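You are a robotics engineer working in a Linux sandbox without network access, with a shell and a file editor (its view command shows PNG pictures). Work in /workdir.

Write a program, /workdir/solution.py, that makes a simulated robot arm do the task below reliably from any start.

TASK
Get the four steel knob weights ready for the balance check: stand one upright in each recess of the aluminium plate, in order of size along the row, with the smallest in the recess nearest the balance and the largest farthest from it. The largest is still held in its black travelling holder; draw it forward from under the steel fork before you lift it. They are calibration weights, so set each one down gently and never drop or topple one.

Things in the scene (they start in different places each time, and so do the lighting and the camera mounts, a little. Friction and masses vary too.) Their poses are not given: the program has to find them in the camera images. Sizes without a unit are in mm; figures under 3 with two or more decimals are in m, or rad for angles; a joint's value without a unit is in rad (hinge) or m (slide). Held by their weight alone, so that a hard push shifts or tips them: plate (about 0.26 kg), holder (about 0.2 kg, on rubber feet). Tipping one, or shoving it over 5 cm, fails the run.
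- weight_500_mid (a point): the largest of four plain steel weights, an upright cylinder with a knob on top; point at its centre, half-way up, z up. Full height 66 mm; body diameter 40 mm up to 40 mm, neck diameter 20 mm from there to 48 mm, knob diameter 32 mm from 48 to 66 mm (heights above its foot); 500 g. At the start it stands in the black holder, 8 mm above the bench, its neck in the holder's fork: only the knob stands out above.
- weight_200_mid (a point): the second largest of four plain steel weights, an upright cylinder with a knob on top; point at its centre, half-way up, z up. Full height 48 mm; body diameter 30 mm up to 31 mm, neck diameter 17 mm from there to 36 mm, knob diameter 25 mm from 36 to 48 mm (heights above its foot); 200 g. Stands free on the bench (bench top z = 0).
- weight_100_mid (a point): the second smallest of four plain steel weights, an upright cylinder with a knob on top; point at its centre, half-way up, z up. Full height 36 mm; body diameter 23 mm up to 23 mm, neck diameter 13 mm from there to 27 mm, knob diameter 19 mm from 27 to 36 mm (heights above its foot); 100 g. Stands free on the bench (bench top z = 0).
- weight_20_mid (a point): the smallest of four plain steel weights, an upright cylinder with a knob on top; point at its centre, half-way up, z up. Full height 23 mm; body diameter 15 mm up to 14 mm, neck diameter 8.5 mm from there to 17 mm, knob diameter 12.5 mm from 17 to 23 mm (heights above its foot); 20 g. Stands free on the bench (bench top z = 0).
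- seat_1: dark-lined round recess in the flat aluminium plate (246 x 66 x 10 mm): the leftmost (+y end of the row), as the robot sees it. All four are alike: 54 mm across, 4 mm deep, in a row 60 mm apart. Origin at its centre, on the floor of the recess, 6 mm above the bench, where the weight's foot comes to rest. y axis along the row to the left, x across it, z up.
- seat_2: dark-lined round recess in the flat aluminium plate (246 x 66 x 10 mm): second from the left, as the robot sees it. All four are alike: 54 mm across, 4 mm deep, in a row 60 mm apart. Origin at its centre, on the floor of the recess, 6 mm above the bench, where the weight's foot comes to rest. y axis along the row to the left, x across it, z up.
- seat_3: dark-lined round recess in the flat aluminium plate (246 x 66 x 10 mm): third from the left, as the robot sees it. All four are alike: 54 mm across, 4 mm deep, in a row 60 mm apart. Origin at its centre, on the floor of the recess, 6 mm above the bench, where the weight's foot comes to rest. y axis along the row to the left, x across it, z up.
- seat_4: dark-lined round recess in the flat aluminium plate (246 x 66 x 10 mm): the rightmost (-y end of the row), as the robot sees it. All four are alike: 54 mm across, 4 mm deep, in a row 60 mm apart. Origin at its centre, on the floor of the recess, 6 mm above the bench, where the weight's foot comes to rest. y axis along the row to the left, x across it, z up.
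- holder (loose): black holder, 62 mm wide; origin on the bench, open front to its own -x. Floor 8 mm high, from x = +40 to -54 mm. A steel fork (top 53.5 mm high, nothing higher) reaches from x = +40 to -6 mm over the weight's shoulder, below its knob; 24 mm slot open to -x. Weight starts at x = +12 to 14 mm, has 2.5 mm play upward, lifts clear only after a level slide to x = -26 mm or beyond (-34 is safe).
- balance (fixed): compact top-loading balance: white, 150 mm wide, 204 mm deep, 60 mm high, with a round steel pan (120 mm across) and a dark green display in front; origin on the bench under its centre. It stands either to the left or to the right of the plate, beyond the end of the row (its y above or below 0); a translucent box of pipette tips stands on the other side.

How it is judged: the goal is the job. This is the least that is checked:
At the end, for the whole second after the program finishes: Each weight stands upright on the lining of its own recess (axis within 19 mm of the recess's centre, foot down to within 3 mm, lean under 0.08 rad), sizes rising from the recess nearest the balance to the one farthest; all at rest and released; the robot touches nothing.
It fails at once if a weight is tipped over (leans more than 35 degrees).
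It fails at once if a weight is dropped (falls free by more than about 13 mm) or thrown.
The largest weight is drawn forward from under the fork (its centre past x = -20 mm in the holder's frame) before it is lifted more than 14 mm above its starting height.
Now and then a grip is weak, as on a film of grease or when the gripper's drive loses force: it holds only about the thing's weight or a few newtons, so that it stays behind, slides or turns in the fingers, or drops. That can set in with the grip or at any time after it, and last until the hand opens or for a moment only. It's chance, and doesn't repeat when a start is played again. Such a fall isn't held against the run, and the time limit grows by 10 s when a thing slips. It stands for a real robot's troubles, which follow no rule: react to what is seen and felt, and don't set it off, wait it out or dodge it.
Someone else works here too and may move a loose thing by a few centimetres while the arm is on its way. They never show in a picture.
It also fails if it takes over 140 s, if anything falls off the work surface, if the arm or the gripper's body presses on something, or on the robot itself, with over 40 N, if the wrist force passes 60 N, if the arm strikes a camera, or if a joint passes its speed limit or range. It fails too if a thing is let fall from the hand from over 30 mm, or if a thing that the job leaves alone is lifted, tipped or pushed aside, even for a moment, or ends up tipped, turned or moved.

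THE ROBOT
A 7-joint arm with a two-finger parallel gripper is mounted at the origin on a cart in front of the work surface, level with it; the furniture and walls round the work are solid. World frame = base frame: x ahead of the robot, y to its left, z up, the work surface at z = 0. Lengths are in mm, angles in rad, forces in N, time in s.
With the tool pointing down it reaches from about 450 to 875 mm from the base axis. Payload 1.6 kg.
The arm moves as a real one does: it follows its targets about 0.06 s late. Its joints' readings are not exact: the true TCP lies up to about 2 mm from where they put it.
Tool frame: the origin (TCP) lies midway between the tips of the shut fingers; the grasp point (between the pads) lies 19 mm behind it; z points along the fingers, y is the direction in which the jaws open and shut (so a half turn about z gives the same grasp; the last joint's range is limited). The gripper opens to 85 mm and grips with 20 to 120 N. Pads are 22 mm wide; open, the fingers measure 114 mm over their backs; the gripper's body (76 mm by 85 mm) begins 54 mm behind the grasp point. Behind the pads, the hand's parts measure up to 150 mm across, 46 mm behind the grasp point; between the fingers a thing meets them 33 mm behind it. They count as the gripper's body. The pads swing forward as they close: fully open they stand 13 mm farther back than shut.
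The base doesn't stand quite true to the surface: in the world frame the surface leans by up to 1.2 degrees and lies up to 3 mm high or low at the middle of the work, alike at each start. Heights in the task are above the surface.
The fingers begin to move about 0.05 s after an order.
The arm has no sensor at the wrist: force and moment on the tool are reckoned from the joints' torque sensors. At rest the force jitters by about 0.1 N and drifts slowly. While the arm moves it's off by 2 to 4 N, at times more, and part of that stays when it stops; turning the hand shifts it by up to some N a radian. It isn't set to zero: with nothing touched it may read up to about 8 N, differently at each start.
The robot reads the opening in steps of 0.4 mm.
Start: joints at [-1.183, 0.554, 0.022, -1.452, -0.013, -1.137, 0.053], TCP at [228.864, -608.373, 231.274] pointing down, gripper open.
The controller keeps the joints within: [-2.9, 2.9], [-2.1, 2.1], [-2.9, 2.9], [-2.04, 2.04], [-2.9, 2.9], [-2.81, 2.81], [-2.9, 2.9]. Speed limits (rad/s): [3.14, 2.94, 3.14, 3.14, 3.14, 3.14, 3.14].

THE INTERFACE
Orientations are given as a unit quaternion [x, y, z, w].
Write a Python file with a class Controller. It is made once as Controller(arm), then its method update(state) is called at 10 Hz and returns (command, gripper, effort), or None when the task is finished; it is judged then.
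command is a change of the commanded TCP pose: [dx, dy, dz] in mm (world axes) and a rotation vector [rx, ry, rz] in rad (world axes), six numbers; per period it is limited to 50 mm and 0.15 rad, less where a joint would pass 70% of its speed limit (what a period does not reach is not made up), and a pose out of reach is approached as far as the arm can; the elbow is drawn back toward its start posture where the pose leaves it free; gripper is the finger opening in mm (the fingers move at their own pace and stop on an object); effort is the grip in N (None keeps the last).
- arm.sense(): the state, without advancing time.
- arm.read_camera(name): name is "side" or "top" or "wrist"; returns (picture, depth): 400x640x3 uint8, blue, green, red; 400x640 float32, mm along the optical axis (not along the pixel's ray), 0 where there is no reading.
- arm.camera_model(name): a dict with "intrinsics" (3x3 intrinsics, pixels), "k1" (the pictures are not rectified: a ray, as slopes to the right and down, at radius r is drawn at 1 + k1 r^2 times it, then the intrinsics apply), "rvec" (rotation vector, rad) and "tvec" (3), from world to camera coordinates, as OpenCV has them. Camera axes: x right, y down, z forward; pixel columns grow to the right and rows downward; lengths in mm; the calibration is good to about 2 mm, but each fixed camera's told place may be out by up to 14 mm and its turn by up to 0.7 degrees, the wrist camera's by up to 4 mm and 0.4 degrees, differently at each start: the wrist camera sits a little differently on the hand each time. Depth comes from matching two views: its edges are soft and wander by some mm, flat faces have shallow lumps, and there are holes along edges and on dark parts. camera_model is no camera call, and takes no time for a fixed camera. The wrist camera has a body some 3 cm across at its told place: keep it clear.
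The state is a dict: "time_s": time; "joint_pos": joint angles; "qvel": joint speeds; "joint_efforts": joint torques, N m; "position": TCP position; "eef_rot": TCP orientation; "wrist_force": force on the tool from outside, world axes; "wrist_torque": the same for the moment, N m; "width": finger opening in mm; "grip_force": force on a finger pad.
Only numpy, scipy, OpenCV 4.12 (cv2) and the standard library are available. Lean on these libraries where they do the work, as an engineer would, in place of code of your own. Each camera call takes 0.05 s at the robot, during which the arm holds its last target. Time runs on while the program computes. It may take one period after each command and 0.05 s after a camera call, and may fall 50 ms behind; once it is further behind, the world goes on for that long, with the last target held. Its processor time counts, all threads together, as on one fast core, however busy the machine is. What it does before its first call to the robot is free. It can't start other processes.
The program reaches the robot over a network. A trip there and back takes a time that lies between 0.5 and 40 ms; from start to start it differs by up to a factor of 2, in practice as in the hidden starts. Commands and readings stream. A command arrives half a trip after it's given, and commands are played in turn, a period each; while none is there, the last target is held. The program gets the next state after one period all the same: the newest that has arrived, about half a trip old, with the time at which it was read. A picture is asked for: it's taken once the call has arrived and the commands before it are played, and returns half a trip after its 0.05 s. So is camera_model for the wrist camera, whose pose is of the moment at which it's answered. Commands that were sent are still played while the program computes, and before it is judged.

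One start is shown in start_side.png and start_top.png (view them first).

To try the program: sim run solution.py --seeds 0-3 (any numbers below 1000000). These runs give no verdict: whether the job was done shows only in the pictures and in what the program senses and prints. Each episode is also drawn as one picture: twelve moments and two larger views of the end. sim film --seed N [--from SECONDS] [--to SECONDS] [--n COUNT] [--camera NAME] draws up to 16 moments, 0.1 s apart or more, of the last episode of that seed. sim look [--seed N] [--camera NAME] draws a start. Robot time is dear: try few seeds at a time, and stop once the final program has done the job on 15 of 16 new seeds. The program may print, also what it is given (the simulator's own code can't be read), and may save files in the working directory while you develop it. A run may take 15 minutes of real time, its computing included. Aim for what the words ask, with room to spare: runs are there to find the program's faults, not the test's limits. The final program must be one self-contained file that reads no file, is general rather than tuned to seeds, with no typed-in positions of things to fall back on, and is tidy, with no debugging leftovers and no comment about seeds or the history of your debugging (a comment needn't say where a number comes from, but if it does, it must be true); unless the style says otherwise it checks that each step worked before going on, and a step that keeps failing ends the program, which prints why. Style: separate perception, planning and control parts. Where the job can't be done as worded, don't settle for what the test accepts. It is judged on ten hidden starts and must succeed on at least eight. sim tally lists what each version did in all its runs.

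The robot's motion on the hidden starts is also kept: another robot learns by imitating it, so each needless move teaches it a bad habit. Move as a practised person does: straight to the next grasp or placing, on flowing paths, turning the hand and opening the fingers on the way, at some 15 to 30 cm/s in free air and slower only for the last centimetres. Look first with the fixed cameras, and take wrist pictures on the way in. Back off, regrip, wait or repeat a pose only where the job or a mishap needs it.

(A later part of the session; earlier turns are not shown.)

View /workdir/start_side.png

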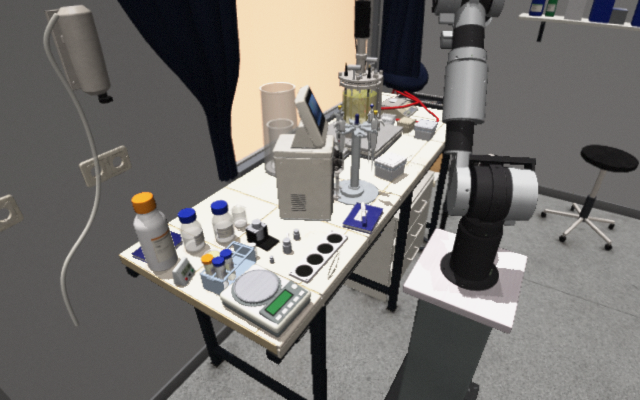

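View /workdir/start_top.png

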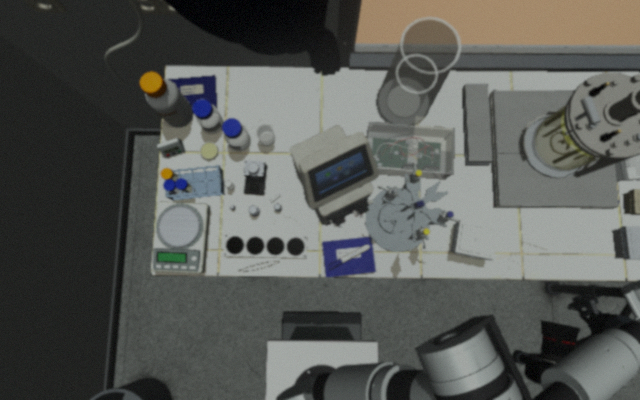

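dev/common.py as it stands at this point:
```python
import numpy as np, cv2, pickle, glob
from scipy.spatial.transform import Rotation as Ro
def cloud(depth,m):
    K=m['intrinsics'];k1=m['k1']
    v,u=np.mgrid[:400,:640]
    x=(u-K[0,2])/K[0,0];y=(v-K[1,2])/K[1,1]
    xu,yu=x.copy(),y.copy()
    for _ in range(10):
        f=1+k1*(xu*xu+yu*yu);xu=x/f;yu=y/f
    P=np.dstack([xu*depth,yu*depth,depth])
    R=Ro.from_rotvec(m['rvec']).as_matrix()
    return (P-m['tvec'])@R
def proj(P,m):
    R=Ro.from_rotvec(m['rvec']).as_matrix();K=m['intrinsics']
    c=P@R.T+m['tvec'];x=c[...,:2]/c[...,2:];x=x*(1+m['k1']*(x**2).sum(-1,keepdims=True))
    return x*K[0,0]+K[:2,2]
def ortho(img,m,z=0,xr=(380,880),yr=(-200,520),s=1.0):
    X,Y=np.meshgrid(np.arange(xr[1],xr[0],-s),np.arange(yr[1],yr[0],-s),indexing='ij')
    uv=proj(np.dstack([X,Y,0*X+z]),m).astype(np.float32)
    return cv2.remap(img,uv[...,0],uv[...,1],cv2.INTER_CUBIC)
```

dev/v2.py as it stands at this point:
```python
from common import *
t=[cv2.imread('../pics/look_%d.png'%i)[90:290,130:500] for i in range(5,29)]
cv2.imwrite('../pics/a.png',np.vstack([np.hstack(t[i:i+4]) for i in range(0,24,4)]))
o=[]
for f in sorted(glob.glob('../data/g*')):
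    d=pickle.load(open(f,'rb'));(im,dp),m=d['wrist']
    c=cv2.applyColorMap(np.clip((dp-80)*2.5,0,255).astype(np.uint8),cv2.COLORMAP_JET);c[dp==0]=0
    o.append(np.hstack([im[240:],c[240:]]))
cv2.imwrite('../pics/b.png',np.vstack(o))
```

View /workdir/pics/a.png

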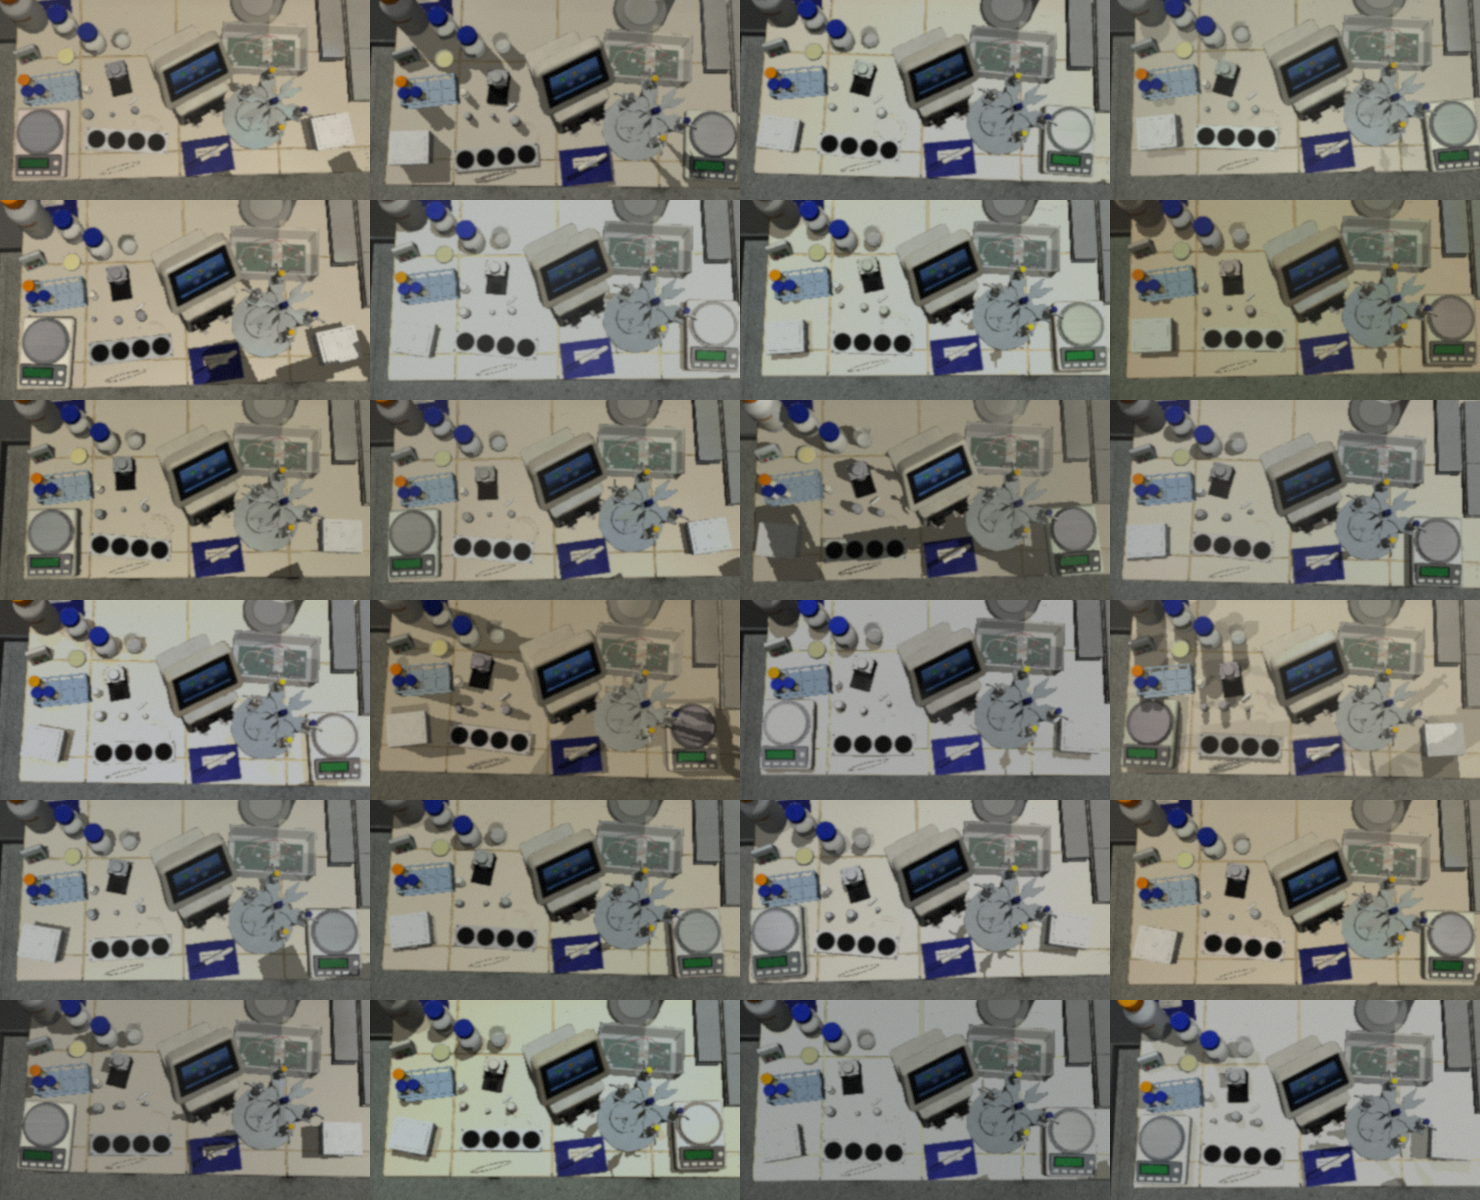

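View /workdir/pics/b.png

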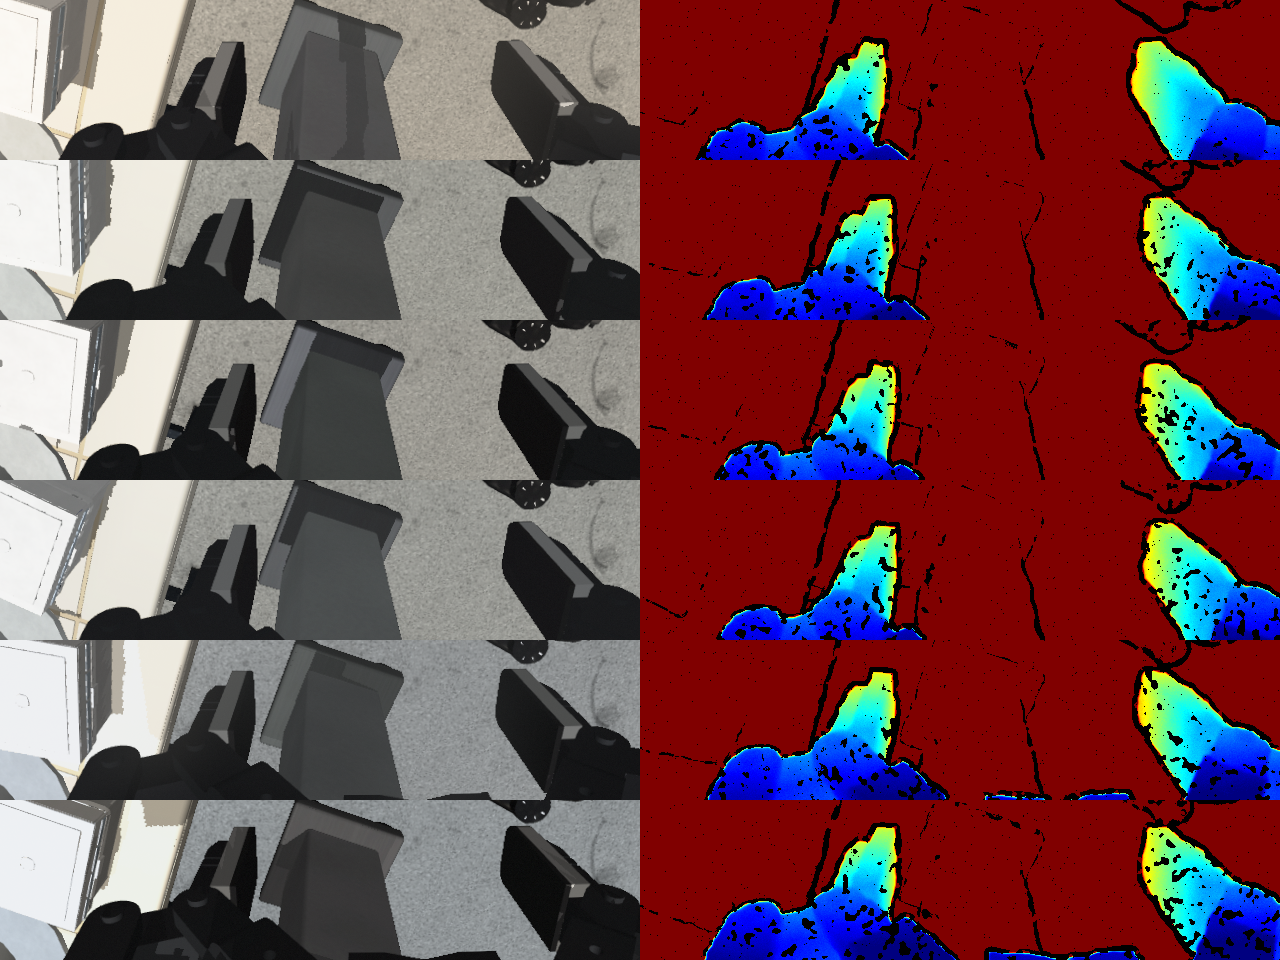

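```bash
cd /workdir/dev; cat > v3.py <<'E'
from common import *
o=[]
for f in sorted(glob.glob('../data/g*'))[:2]:
    d=pickle.load(open(f,'rb'))
    H=np.full((200,375),-30.)
    for n in ('top','side'):
        (im,dp),m=d[n];P=cloud(dp,m)[dp>0]
        i=((900-P[:,0])/4).astype(int);j=((600-P[:,1])/4).astype(int);k=(i>=0)&(i<200)&(j>=0)&(j<375)&(P[:,2]<520)
        np.maximum.at(H,(i[k],j[k]),P[k,2])
    c=cv2.resize(cv2.applyColorMap(np.clip((H+30)*.5,0,255).astype(np.uint8),cv2.COLORMAP_JET),None,fx=4,fy=4,interpolation=0)
    for x in range(100,900,100): cv2.line(c,(0,900-x),(1500,900-x),(255,255,255));cv2.putText(c,str(x),(0,900-x),0,.5,(255,255,255))
    for y in range(-800,600,100): cv2.line(c,(600-y,0),(600-y,800),(255,255,255));cv2.putText(c,str(y),(600-y,15),0,.5,(255,255,255))
    o.append(c)
cv2.imwrite('../pics/a.png',np.vstack(o))
E
python3 v3.py
```

View /workdir/pics/a.png

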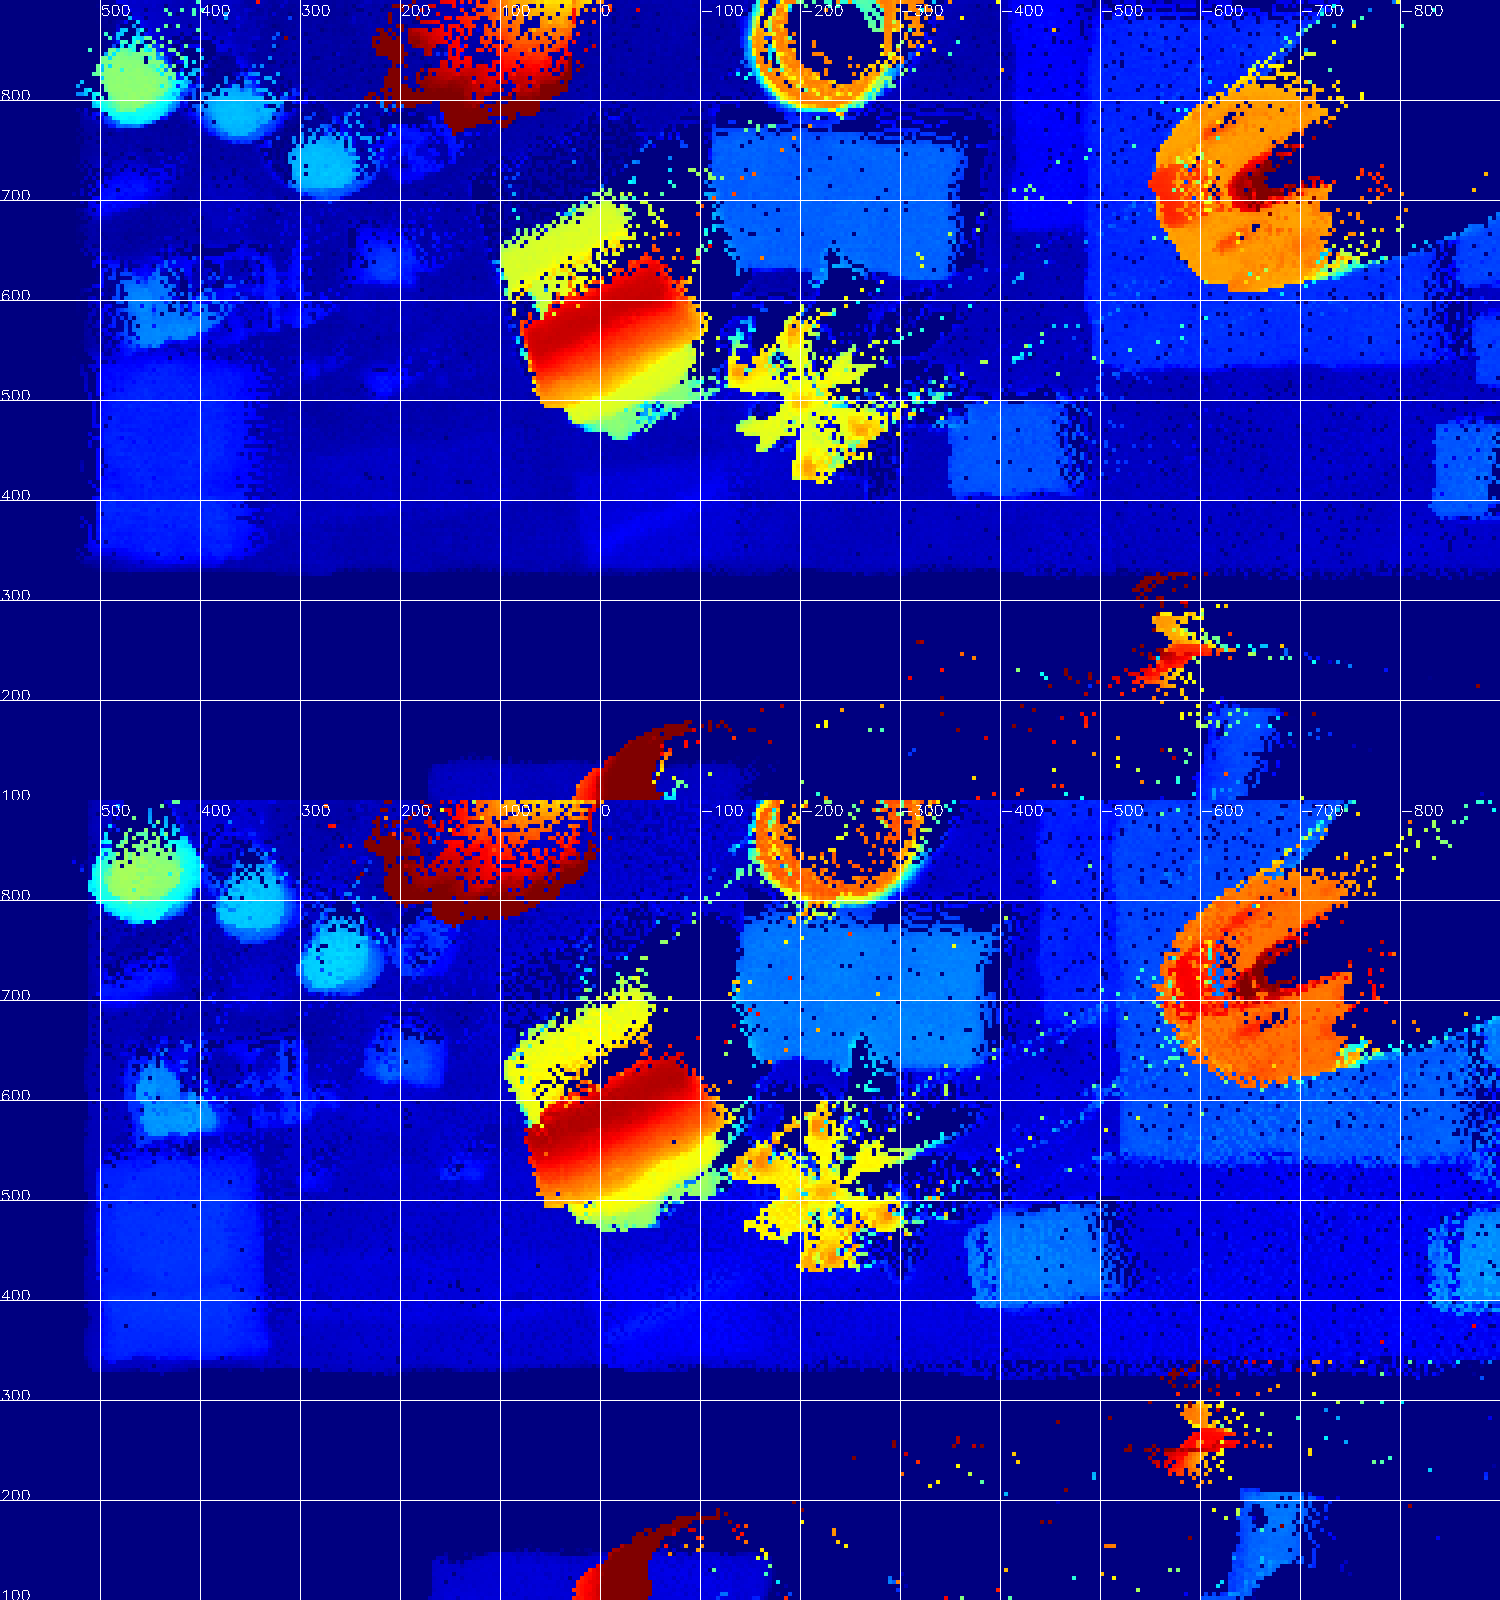

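```bash
cd /workdir; cat > dev/explore.py <<'E'
import numpy as np, pickle, os, time
from scipy.spatial.transform import Rotation as Ro
from scipy.interpolate import CubicSpline
def ori(yaw,lean=0):
    return Ro.from_euler('z',yaw,degrees=True)*Ro.from_euler('y',lean,degrees=True)*Ro.from_euler('x',180,degrees=True)
class Controller:
    def __init__(s, arm):
        s.arm=arm; s.g=s.run(); s.log=[]; s.pics=[]; s.w=85
    def update(s, st):
        s.st=st
        c=next(s.g,None)
        s.log.append((st,None if c is None else s.cur.copy()))
        if c is None: pickle.dump((s.log,s.pics),open('/workdir/data/e_%d.pkl'%os.getpid(),'wb'))
        return c
    def pic(s,n='wrist'):
        a=s.arm.sense(); p=s.arm.read_camera(n); b=s.arm.sense(); m=s.arm.camera_model(n); c=s.arm.sense()
        s.pics.append((n,p,m,a,b,c,s.cur.copy()))
    def go(s,pts,T,at=()):
        P=np.vstack([s.cur,pts]); d=np.r_[0,np.cumsum(np.linalg.norm(np.diff(P[:,:3],axis=0),axis=1)+1)]
        cs=CubicSpline(d/d[-1],P,bc_type='natural'); n=int(T*10)
        for i in range(1,n+1):
            if i in at: s.pic()
            u=.5-.5*np.cos(np.pi*i/n); q=cs(u)
            c=np.r_[q[:3]-s.cur[:3],(ori(*q[3:])*ori(*s.cur[3:]).inv()).as_rotvec()]; s.cur=q
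            yield c,s.w,40
    def wait(s,n):
        for i in range(n): yield np.zeros(6),s.w,40
    def run(s):
        s.cur=np.r_[s.st['position'],-69.38,0]
        s.pic('top'); s.pic()
        yield from s.go([[330,-380,380,-40,0],[390,-150,400,0,0],[400,80,370,45,0],[470,230,220,90,0]],5)
        yield from s.wait(4); s.pic(); s.pic('top'); s.pic('side')
        s.w=45
        yield from s.go([[530,220,100,90,0]],1.2,at=(6,))
        yield from s.wait(4); s.pic()
        yield from s.go([[530,220,70,90,12]],1.0)
        yield from s.wait(4); s.pic()
        s.w=60
        yield from s.go([[630,220,130,90,0]],1.2,at=(6,))
        yield from s.wait(4); s.pic(); s.pic('top'); s.pic('side')
        s.w=30
        yield from s.go([[430,230,70,90,0]],1.6,at=(8,))
        yield from s.wait(4); s.pic()
        s.w=0
        yield from s.go([[400,120,50,90,0]],1.4)
        yield from s.wait(4); s.pic(); s.pic('top'); s.pic('side')
E
sim run dev/explore.py --seeds 11; ls data pics | grep -v look
```

```text
seed 11: ran (16.47 s)
  peaks (forces smoothed over 0.04 s; joint_speed as a share of its limit): {'wrist_N': 2.85, 'joint_speed': 0.32}
seed 11 drawn, picture: /workdir/pics/film_7_11.png
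1 run
data:
e_1326.pkl
g0_945.pkl
g1_943.pkl
g2_944.pkl
g3_942.pkl
g4_974.pkl
g5_977.pkl

pics:
a.png
b.png
c.png
film_7_11.png
```

```bash
cd /workdir/dev; cat > v4.py <<'E'
from common import *
np.set_printoptions(precision=2,suppress=True,linewidth=200)
log,pics=pickle.load(open(glob.glob('../data/e_*')[0],'rb'))
for st,c in log[::2]: print('%.3f'%st['time_s'],st['position'],c,st['joint_pos'],st['wrist_force'],'%.1f'%st['width'])
o=[];o2=[]
for n,(im,dp),m,a,b,c,cur in pics:
    if n=='wrist':
        R=Ro.from_rotvec(m['rvec']).as_matrix();C=-R.T@m['tvec']
        print(a['time_s'],b['time_s'],c['time_s'],a['position'],b['position'],c['position'],C-Ro.from_quat(c['eef_rot']).apply([78.51,-20.42,-142.91]),cur)
        z=cloud(dp,m)[...,2]
        cc=cv2.applyColorMap(np.clip((z+10)*3,0,255).astype(np.uint8),cv2.COLORMAP_JET);cc[dp==0]=0
        o.append(np.hstack([im,cc]))
    else:o2.append(im)
cv2.imwrite('../pics/a.png',np.vstack(o[1:5]));cv2.imwrite('../pics/b.png',np.vstack(o[5:]))
cv2.imwrite('../pics/c.png',np.vstack([np.hstack(o2[i:i+2]) for i in (1,3,5)]))
E
python3 v4.py
```

View /workdir/pics/a.png

View /workdir/pics/b.png

View /workdir/pics/c.png

```text
0.000 [ 228.71 -607.89  230.85] [ 229.05 -607.17  231.47  -69.3     0.  ] [-1.18  0.55  0.02 -1.45 -0.01 -1.14  0.05] [-2.64  2.   -2.43] 85.4
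0.350 [ 228.84 -607.59  232.23] [ 231.81 -601.43  236.37  -68.65    0.  ] [-1.18  0.55  0.02 -1.45 -0.01 -1.14  0.05] [-2.38  1.49 -2.45] 85.1
0.550 [ 231.95 -600.51  238.14] [ 237.27 -590.04  246.09  -67.36    0.  ] [-1.17  0.54  0.02 -1.46 -0.01 -1.14  0.05] [-2.69  0.47 -2.68] 85.1
0.750 [ 238.65 -587.73  248.95] [ 245.35 -573.13  260.38  -65.44    0.  ] [-1.16  0.51  0.03 -1.48 -0.01 -1.15  0.04] [-2.79  0.93 -2.46] 85.1
0.950 [ 247.37 -569.72  264.11] [ 255.91 -550.88  278.75  -62.88    0.  ] [-1.14  0.47  0.03 -1.5  -0.02 -1.17  0.03] [-2.8   0.4  -2.22] 85.1
1.150 [ 258.38 -546.49  283.18] [ 268.74 -523.44  300.35  -59.63    0.  ] [-1.11  0.43  0.04 -1.52 -0.02 -1.19  0.02] [-2.61  0.45 -1.67] 85.1
1.350 [ 271.62 -518.09  305.3 ] [ 283.6  -490.89  323.89  -55.61    0.  ] [-1.08  0.38  0.05 -1.54 -0.02 -1.22  0.  ] [-2.75  0.9  -3.26] 85.1
1.550 [ 286.87 -484.56  329.  ] [ 300.17 -453.19  347.51  -50.67    0.  ] [-1.03  0.32  0.06 -1.57 -0.02 -1.26 -0.01] [-2.42  1.38 -1.75] 85.1
1.750 [ 303.69 -445.94  352.4 ] [ 318.08 -410.22  368.86  -44.59    0.  ] [-0.98  0.26  0.08 -1.59 -0.02 -1.3  -0.04] [-2.06  1.12 -2.33] 85.1
1.950 [ 321.71 -402.09  373.07] [ 336.91 -361.76  385.16  -37.11    0.  ] [-0.93  0.2   0.1  -1.62 -0.02 -1.33 -0.07] [-1.88  0.31 -2.27] 85.1
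2.150 [ 340.13 -353.13  388.39] [ 355.66 -307.92  394.9   -28.13    0.  ] [-0.86  0.14  0.13 -1.65 -0.02 -1.35 -0.11] [-1.57  1.13 -2.32] 85.1
2.350 [ 358.65 -298.48  397.11] [ 372.45 -249.54  399.2   -17.91    0.  ] [-0.78  0.08  0.16 -1.69 -0.02 -1.37 -0.16] [-0.83  1.41 -2.26] 85.1
2.550 [ 374.84 -239.41  400.64] [ 385.19 -187.72  400.08   -6.81    0.  ] [-0.69  0.04  0.2  -1.74 -0.01 -1.37 -0.21] [-1.54 -0.01 -1.14] 85.1
2.750 [ 386.37 -177.08  401.18] [ 391.95 -123.84  399.96    4.72    0.  ] [-0.6  -0.01  0.24 -1.78 -0.   -1.37 -0.28] [-1.41  1.84 -1.94] 85.1
2.950 [ 391.78 -113.11  400.98] [393.56 -60.3  398.72  16.3    0.  ] [-0.49 -0.05  0.27 -1.82  0.01 -1.37 -0.34] [-1.59  2.87 -1.49] 85.1
3.150 [392.84 -50.09 399.45] [393.9   -0.57 393.22  27.71   0.  ] [-0.38 -0.08  0.31 -1.85  0.02 -1.37 -0.4 ] [-0.71  2.34 -1.89] 85.1
3.350 [393.35   8.52 393.16] [396.42  52.43 381.02  38.72   0.  ] [-0.27 -0.09  0.35 -1.87  0.03 -1.35 -0.45] [-1.84  2.68 -1.76] 85.1
3.550 [396.21  60.97 380.4 ] [403.45  96.73 361.    49.09   0.  ] [-0.17 -0.07  0.38 -1.89  0.03 -1.32 -0.51] [-1.67  3.18 -1.64] 85.1
3.750 [404.08 103.57 359.12] [414.62 132.41 335.04  58.63   0.  ] [-0.07 -0.03  0.4  -1.9   0.01 -1.26 -0.57] [-0.3   3.15 -1.16] 85.1
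3.950 [415.75 137.85 332.38] [427.56 161.13 307.14  67.15   0.  ] [ 0.    0.03  0.41 -1.91 -0.01 -1.2  -0.64] [-1.63  3.97 -0.42] 85.1
4.150 [428.74 165.83 304.33] [440.33 184.16 280.53  74.48   0.  ] [ 0.07  0.1   0.41 -1.92 -0.04 -1.14 -0.71] [-0.99  2.67 -1.23] 85.1
4.350 [440.12 188.1  277.24] [451.57 202.26 257.47  80.51   0.  ] [ 0.12  0.16  0.4  -1.91 -0.07 -1.08 -0.78] [-0.7   2.95 -1.89] 85.1
4.550 [451.63 205.3  254.93] [460.46 215.8  239.38  85.12   0.  ] [ 0.16  0.22  0.39 -1.91 -0.09 -1.04 -0.84] [-1.07  2.85 -2.24] 85.1
4.750 [461.22 217.46 237.2 ] [466.54 224.87 227.02  88.23   0.  ] [ 0.2   0.26  0.37 -1.9  -0.11 -1.01 -0.88] [-1.6   4.8  -2.17] 85.1
4.950 [467.19 225.56 225.83] [469.61 229.43 220.78  89.8    0.  ] [ 0.23  0.29  0.35 -1.88 -0.12 -0.99 -0.92] [-1.54  3.6  -2.65] 85.1
5.150 [470.22 228.8  220.87] [470. 230. 220.  90.   0.] [ 0.25  0.31  0.32 -1.88 -0.12 -0.98 -0.94] [-2.1   3.77 -1.61] 85.1
5.350 [470.38 229.24 220.84] [470. 230. 220.  90.   0.] [ 0.27  0.31  0.3  -1.87 -0.11 -0.98 -0.95] [-2.45  3.39 -1.88] 85.1
5.550 [470.23 229.4  220.71] [471.02 229.83 217.96  90.     0.  ] [ 0.29  0.31  0.27 -1.87 -0.1  -0.98 -0.96] [-2.31  3.5  -1.85] 85.1
5.975 [472.39 229.62 217.31] [478.79 228.54 202.43  90.     0.  ] [ 0.31  0.32  0.25 -1.86 -0.09 -0.97 -0.97] [-1.71  4.49 -0.5 ] 68.0
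6.175 [480.99 228.14 198.63] [492.24 226.29 175.53  90.     0.  ] [ 0.32  0.36  0.22 -1.86 -0.09 -0.93 -0.98] [-1.42  4.43 -0.66] 45.2
6.467 [494.65 225.84 169.93] [507.76 223.71 144.47  90.     0.  ] [ 0.33  0.42  0.2  -1.85 -0.1  -0.88 -1.  ] [-2.64  4.39 -0.89] 44.9
6.667 [510.8  222.92 140.35] [521.21 221.46 117.57  90.     0.  ] [ 0.33  0.48  0.17 -1.84 -0.11 -0.83 -1.01] [-2.18  3.65 -2.18] 44.9
6.867 [523.13 220.58 113.78] [528.98 220.17 102.04  90.     0.  ] [ 0.34  0.53  0.15 -1.83 -0.11 -0.79 -1.02] [-1.82  4.26 -2.18] 44.9
7.067 [529.77 219.1  100.99] [530. 220. 100.  90.   0.] [ 0.34  0.56  0.14 -1.82 -0.11 -0.77 -1.04] [-1.85  4.75 -1.52] 44.9
7.267 [530.37 219.59 100.7 ] [530. 220. 100.  90.   0.] [ 0.35  0.56  0.13 -1.82 -0.1  -0.77 -1.04] [-2.39  4.63 -1.45] 44.9
7.467 [530.54 219.77 101.32] [530.   220.    99.27  90.     0.29] [ 0.36  0.56  0.11 -1.81 -0.09 -0.77 -1.05] [-2.08  3.71 -1.08] 44.9
7.750 [530.5  219.77  99.55] [530.   220.    93.82  90.     2.47] [ 0.37  0.57  0.1  -1.81 -0.09 -0.77 -1.05] [-1.93  3.2  -1.46] 44.9
7.950 [530.32 219.47  92.92] [530. 220.  85.  90.   6.] [ 0.42  0.59  0.06 -1.8  -0.12 -0.78 -1.01] [-2.24  4.6  -1.37] 44.9
8.150 [529.92 219.91  83.32] [530.   220.    76.18  90.     9.53] [ 0.48  0.63  0.02 -1.78 -0.16 -0.8  -0.96] [-0.92  3.94 -1.59] 44.9
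8.350 [529.75 220.06  74.64] [530.   220.    70.73  90.    11.71] [ 0.53  0.66 -0.01 -1.76 -0.2  -0.82 -0.91] [-1.37  4.54 -2.26] 44.9
8.550 [529.83 219.94  70.17] [530. 220.  70.  90.  12.] [ 0.56  0.68 -0.03 -1.75 -0.21 -0.83 -0.89] [-2.28  4.93 -2.6 ] 44.9
8.750 [530.54 218.99  70.53] [530. 220.  70.  90.  12.] [ 0.56  0.68 -0.04 -1.74 -0.21 -0.83 -0.89] [-2.88  4.83 -2.65] 44.9
8.950 [530.48 219.1   71.03] [531.7  220.    71.02  90.    11.8 ] [ 0.57  0.68 -0.05 -1.74 -0.21 -0.83 -0.89] [-2.46  4.56 -2.31] 44.9
9.242 [532.86 220.35  72.08] [544.64 220.    78.79  90.    10.24] [ 0.56  0.68 -0.05 -1.74 -0.2  -0.84 -0.91] [-2.23  4.99 -2.55] 59.8
9.442 [548.   219.85  80.58] [567.06 220.    92.24  90.     7.55] [ 0.53  0.68 -0.03 -1.7  -0.17 -0.85 -0.95] [-2.56  5.39 -2.11] 60.2
9.733 [570.66 218.56  94.94] [592.94 220.   107.76  90.     4.45] [ 0.47  0.67 -0.   -1.66 -0.14 -0.88 -1.01] [-4.26  5.56 -1.9 ] 60.2
9.933 [597.29 219.81 110.69] [615.36 220.   121.21  90.     1.76] [ 0.41  0.67  0.03 -1.59 -0.1  -0.91 -1.08] [-2.39  3.8  -2.3 ] 60.2
10.133 [619.09 219.24 124.67] [628.3  220.   128.98  90.     0.2 ] [ 0.36  0.67  0.06 -1.54 -0.07 -0.94 -1.13] [-1.36  3.89 -1.45] 60.2
10.333 [629.62 219.1  130.24] [630. 220. 130.  90.   0.] [ 0.33  0.67  0.07 -1.51 -0.06 -0.96 -1.15] [-1.26  5.05 -2.54] 60.2
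10.533 [629.99 219.62 130.2 ] [630. 220. 130.  90.   0.] [ 0.33  0.67  0.07 -1.51 -0.05 -0.96 -1.15] [-1.84  5.13 -2.81] 60.2
10.733 [630.16 219.39 130.37] [628.08 220.1  129.42  90.     0.  ] [ 0.34  0.67  0.07 -1.51 -0.05 -0.96 -1.16] [-1.42  4.18 -2.9 ] 60.2
11.158 [627.02 219.76 128.4 ] [613.15 220.84 124.94  90.     0.  ] [ 0.34  0.67  0.06 -1.52 -0.05 -0.95 -1.16] [-1.2   4.62 -2.  ] 41.7
11.358 [608.92 220.43 123.3 ] [585.56 222.22 116.67  90.     0.  ] [ 0.36  0.65  0.05 -1.57 -0.04 -0.92 -1.15] [-1.07  4.37 -1.55] 29.9
11.558 [579.55 222.06 115.11] [549.51 224.02 105.85  90.     0.  ] [ 0.39  0.63  0.03 -1.65 -0.03 -0.87 -1.14] [-1.71  4.58 -1.7 ] 29.9
11.850 [545.45 224.93 105.27] [510.49 225.98  94.15  90.     0.  ] [ 0.43  0.59  0.02 -1.75 -0.01 -0.8  -1.12] [ 1.41  4.09 -0.62] 29.9
12.050 [504.59 225.66  92.34] [474.44 227.78  83.33  90.     0.  ] [ 0.47  0.57  0.   -1.85 -0.   -0.73 -1.1 ] [-2.12  4.51 -1.9 ] 29.9
12.250 [469.72 227.85  82.36] [446.85 229.16  75.06  90.     0.  ] [ 0.51  0.54 -0.01 -1.93  0.01 -0.66 -1.08] [-1.15  4.5  -2.  ] 29.9
12.450 [443.84 229.13  74.6 ] [431.92 229.9   70.58  90.     0.  ] [ 0.56  0.53 -0.03 -1.99  0.03 -0.62 -1.07] [-1.67  4.65 -1.57] 29.9
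12.650 [431.32 229.58  71.  ] [430. 230.  70.  90.   0.] [ 0.59  0.53 -0.06 -2.01  0.05 -0.6  -1.08] [-1.81  4.19 -2.76] 29.9
12.850 [430.39 229.9   70.95] [430. 230.  70.  90.   0.] [ 0.6   0.53 -0.07 -2.01  0.06 -0.6  -1.08] [-1.06  3.88 -2.83] 29.9
13.050 [430.35 229.25  70.58] [429.62 228.62  69.75  90.     0.  ] [ 0.6   0.53 -0.07 -2.01  0.06 -0.6  -1.08] [-0.87  4.54 -2.69] 29.9
13.333 [430.02 227.43  70.21] [426.73 218.    67.82  90.     0.  ] [ 0.6   0.53 -0.08 -2.01  0.07 -0.6  -1.09] [-1.23  5.15 -2.39] 11.7
13.533 [426.2  214.71  67.9 ] [421.51 198.86  64.34  90.     0.  ] [ 0.62  0.54 -0.12 -2.03  0.11 -0.58 -1.16] [-1.66  6.   -1.37] 0.0
13.733 [420.77 194.38  64.48] [415. 175.  60.  90.   0.] [ 0.67  0.56 -0.23 -2.03  0.23 -0.57 -1.29] [-1.43  4.62 -2.42] 0.0
13.933 [414.77 170.14  60.09] [408.49 151.14  55.66  90.     0.  ] [ 0.74  0.6  -0.38 -2.04  0.39 -0.58 -1.49] [-2.04  5.15 -1.12] 0.0
14.133 [408.33 146.57  55.75] [403.27 132.    52.18  90.     0.  ] [ 0.79  0.65 -0.53 -2.04  0.57 -0.6  -1.69] [-1.25  3.79 -2.51] 0.0
14.333 [403.44 128.29  52.24] [400.38 121.38  50.25  90.     0.  ] [ 0.83  0.7  -0.64 -2.04  0.71 -0.63 -1.86] [-1.65  4.42 -2.47] 0.0
14.533 [400.93 118.95  50.28] [400. 120.  50.  90.   0.] [ 0.85  0.73 -0.7  -2.04  0.78 -0.66 -1.94] [-1.08  3.28 -1.27] 0.0
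14.733 [400.39 118.99  50.29] [400. 120.  50.  90.   0.] [ 0.85  0.74 -0.71 -2.04  0.79 -0.66 -1.95] [-0.83  4.19 -0.78] 0.0
14.933 [400.34 119.42  50.59] None [ 0.85  0.73 -0.71 -2.04  0.79 -0.66 -1.95] [-1.36  4.54 -0.59] 0.0
0.0583 0.1333 0.15 [ 228.71 -607.93  230.87] [ 228.7  -607.94  230.89] [ 228.71 -607.92  230.85] [ 228.73 -607.91  230.86] [ 228.71 -607.89  230.85  -69.38    0.  ]
5.55 5.6167 5.6417 [470.23 229.4  220.71] [470.2  229.35 220.57] [470.25 229.29 220.52] [470.21 229.3  220.54] [470. 230. 220.  90.   0.]
6.275 6.35 6.3667 [487.57 226.92 184.91] [491.98 225.56 174.35] [492.05 225.12 172.84] [492.04 225.13 172.86] [492.24 226.29 175.53  90.     0.  ]
7.4667 7.5333 7.55 [530.54 219.77 101.32] [530.48 219.7  101.13] [530.47 219.66 101.05] [530.46 219.66 101.04] [530. 220. 100.  90.   0.]
8.95 9.025 9.0417 [530.48 219.1   71.03] [530.4  219.21  71.  ] [530.38 219.21  70.96] [530.36 219.2   70.95] [530. 220.  70.  90.  12.]
9.5417 9.6083 9.6333 [559.5  219.64  87.8 ] [567.74 219.16  92.7 ] [569.63 218.81  93.72] [569.63 218.78  93.71] [567.06 220.    92.24  90.     7.55]
10.7333 10.8 10.8167 [630.16 219.39 130.37] [630.11 219.43 130.4 ] [630.09 219.46 130.38] [630.09 219.44 130.38] [630. 220. 130.  90.   0.]
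11.6583 11.725 11.75 [561.65 222.95 109.83] [549.43 223.49 106.58] [546.92 223.54 106.43] [546.9  223.56 106.41] [549.51 224.02 105.85  90.     0.  ]
13.05 13.1167 13.1333 [430.35 229.25  70.58] [430.24 229.15  70.44] [430.26 229.15  70.43] [430.23 229.15  70.42] [430. 230.  70.  90.   0.]
14.9333 15.0083 15.025 [400.34 119.42  50.59] [400.25 119.58  50.51] [400.25 119.6   50.51] [400.25 119.6   50.51] [400. 120.  50.  90.   0.]
```

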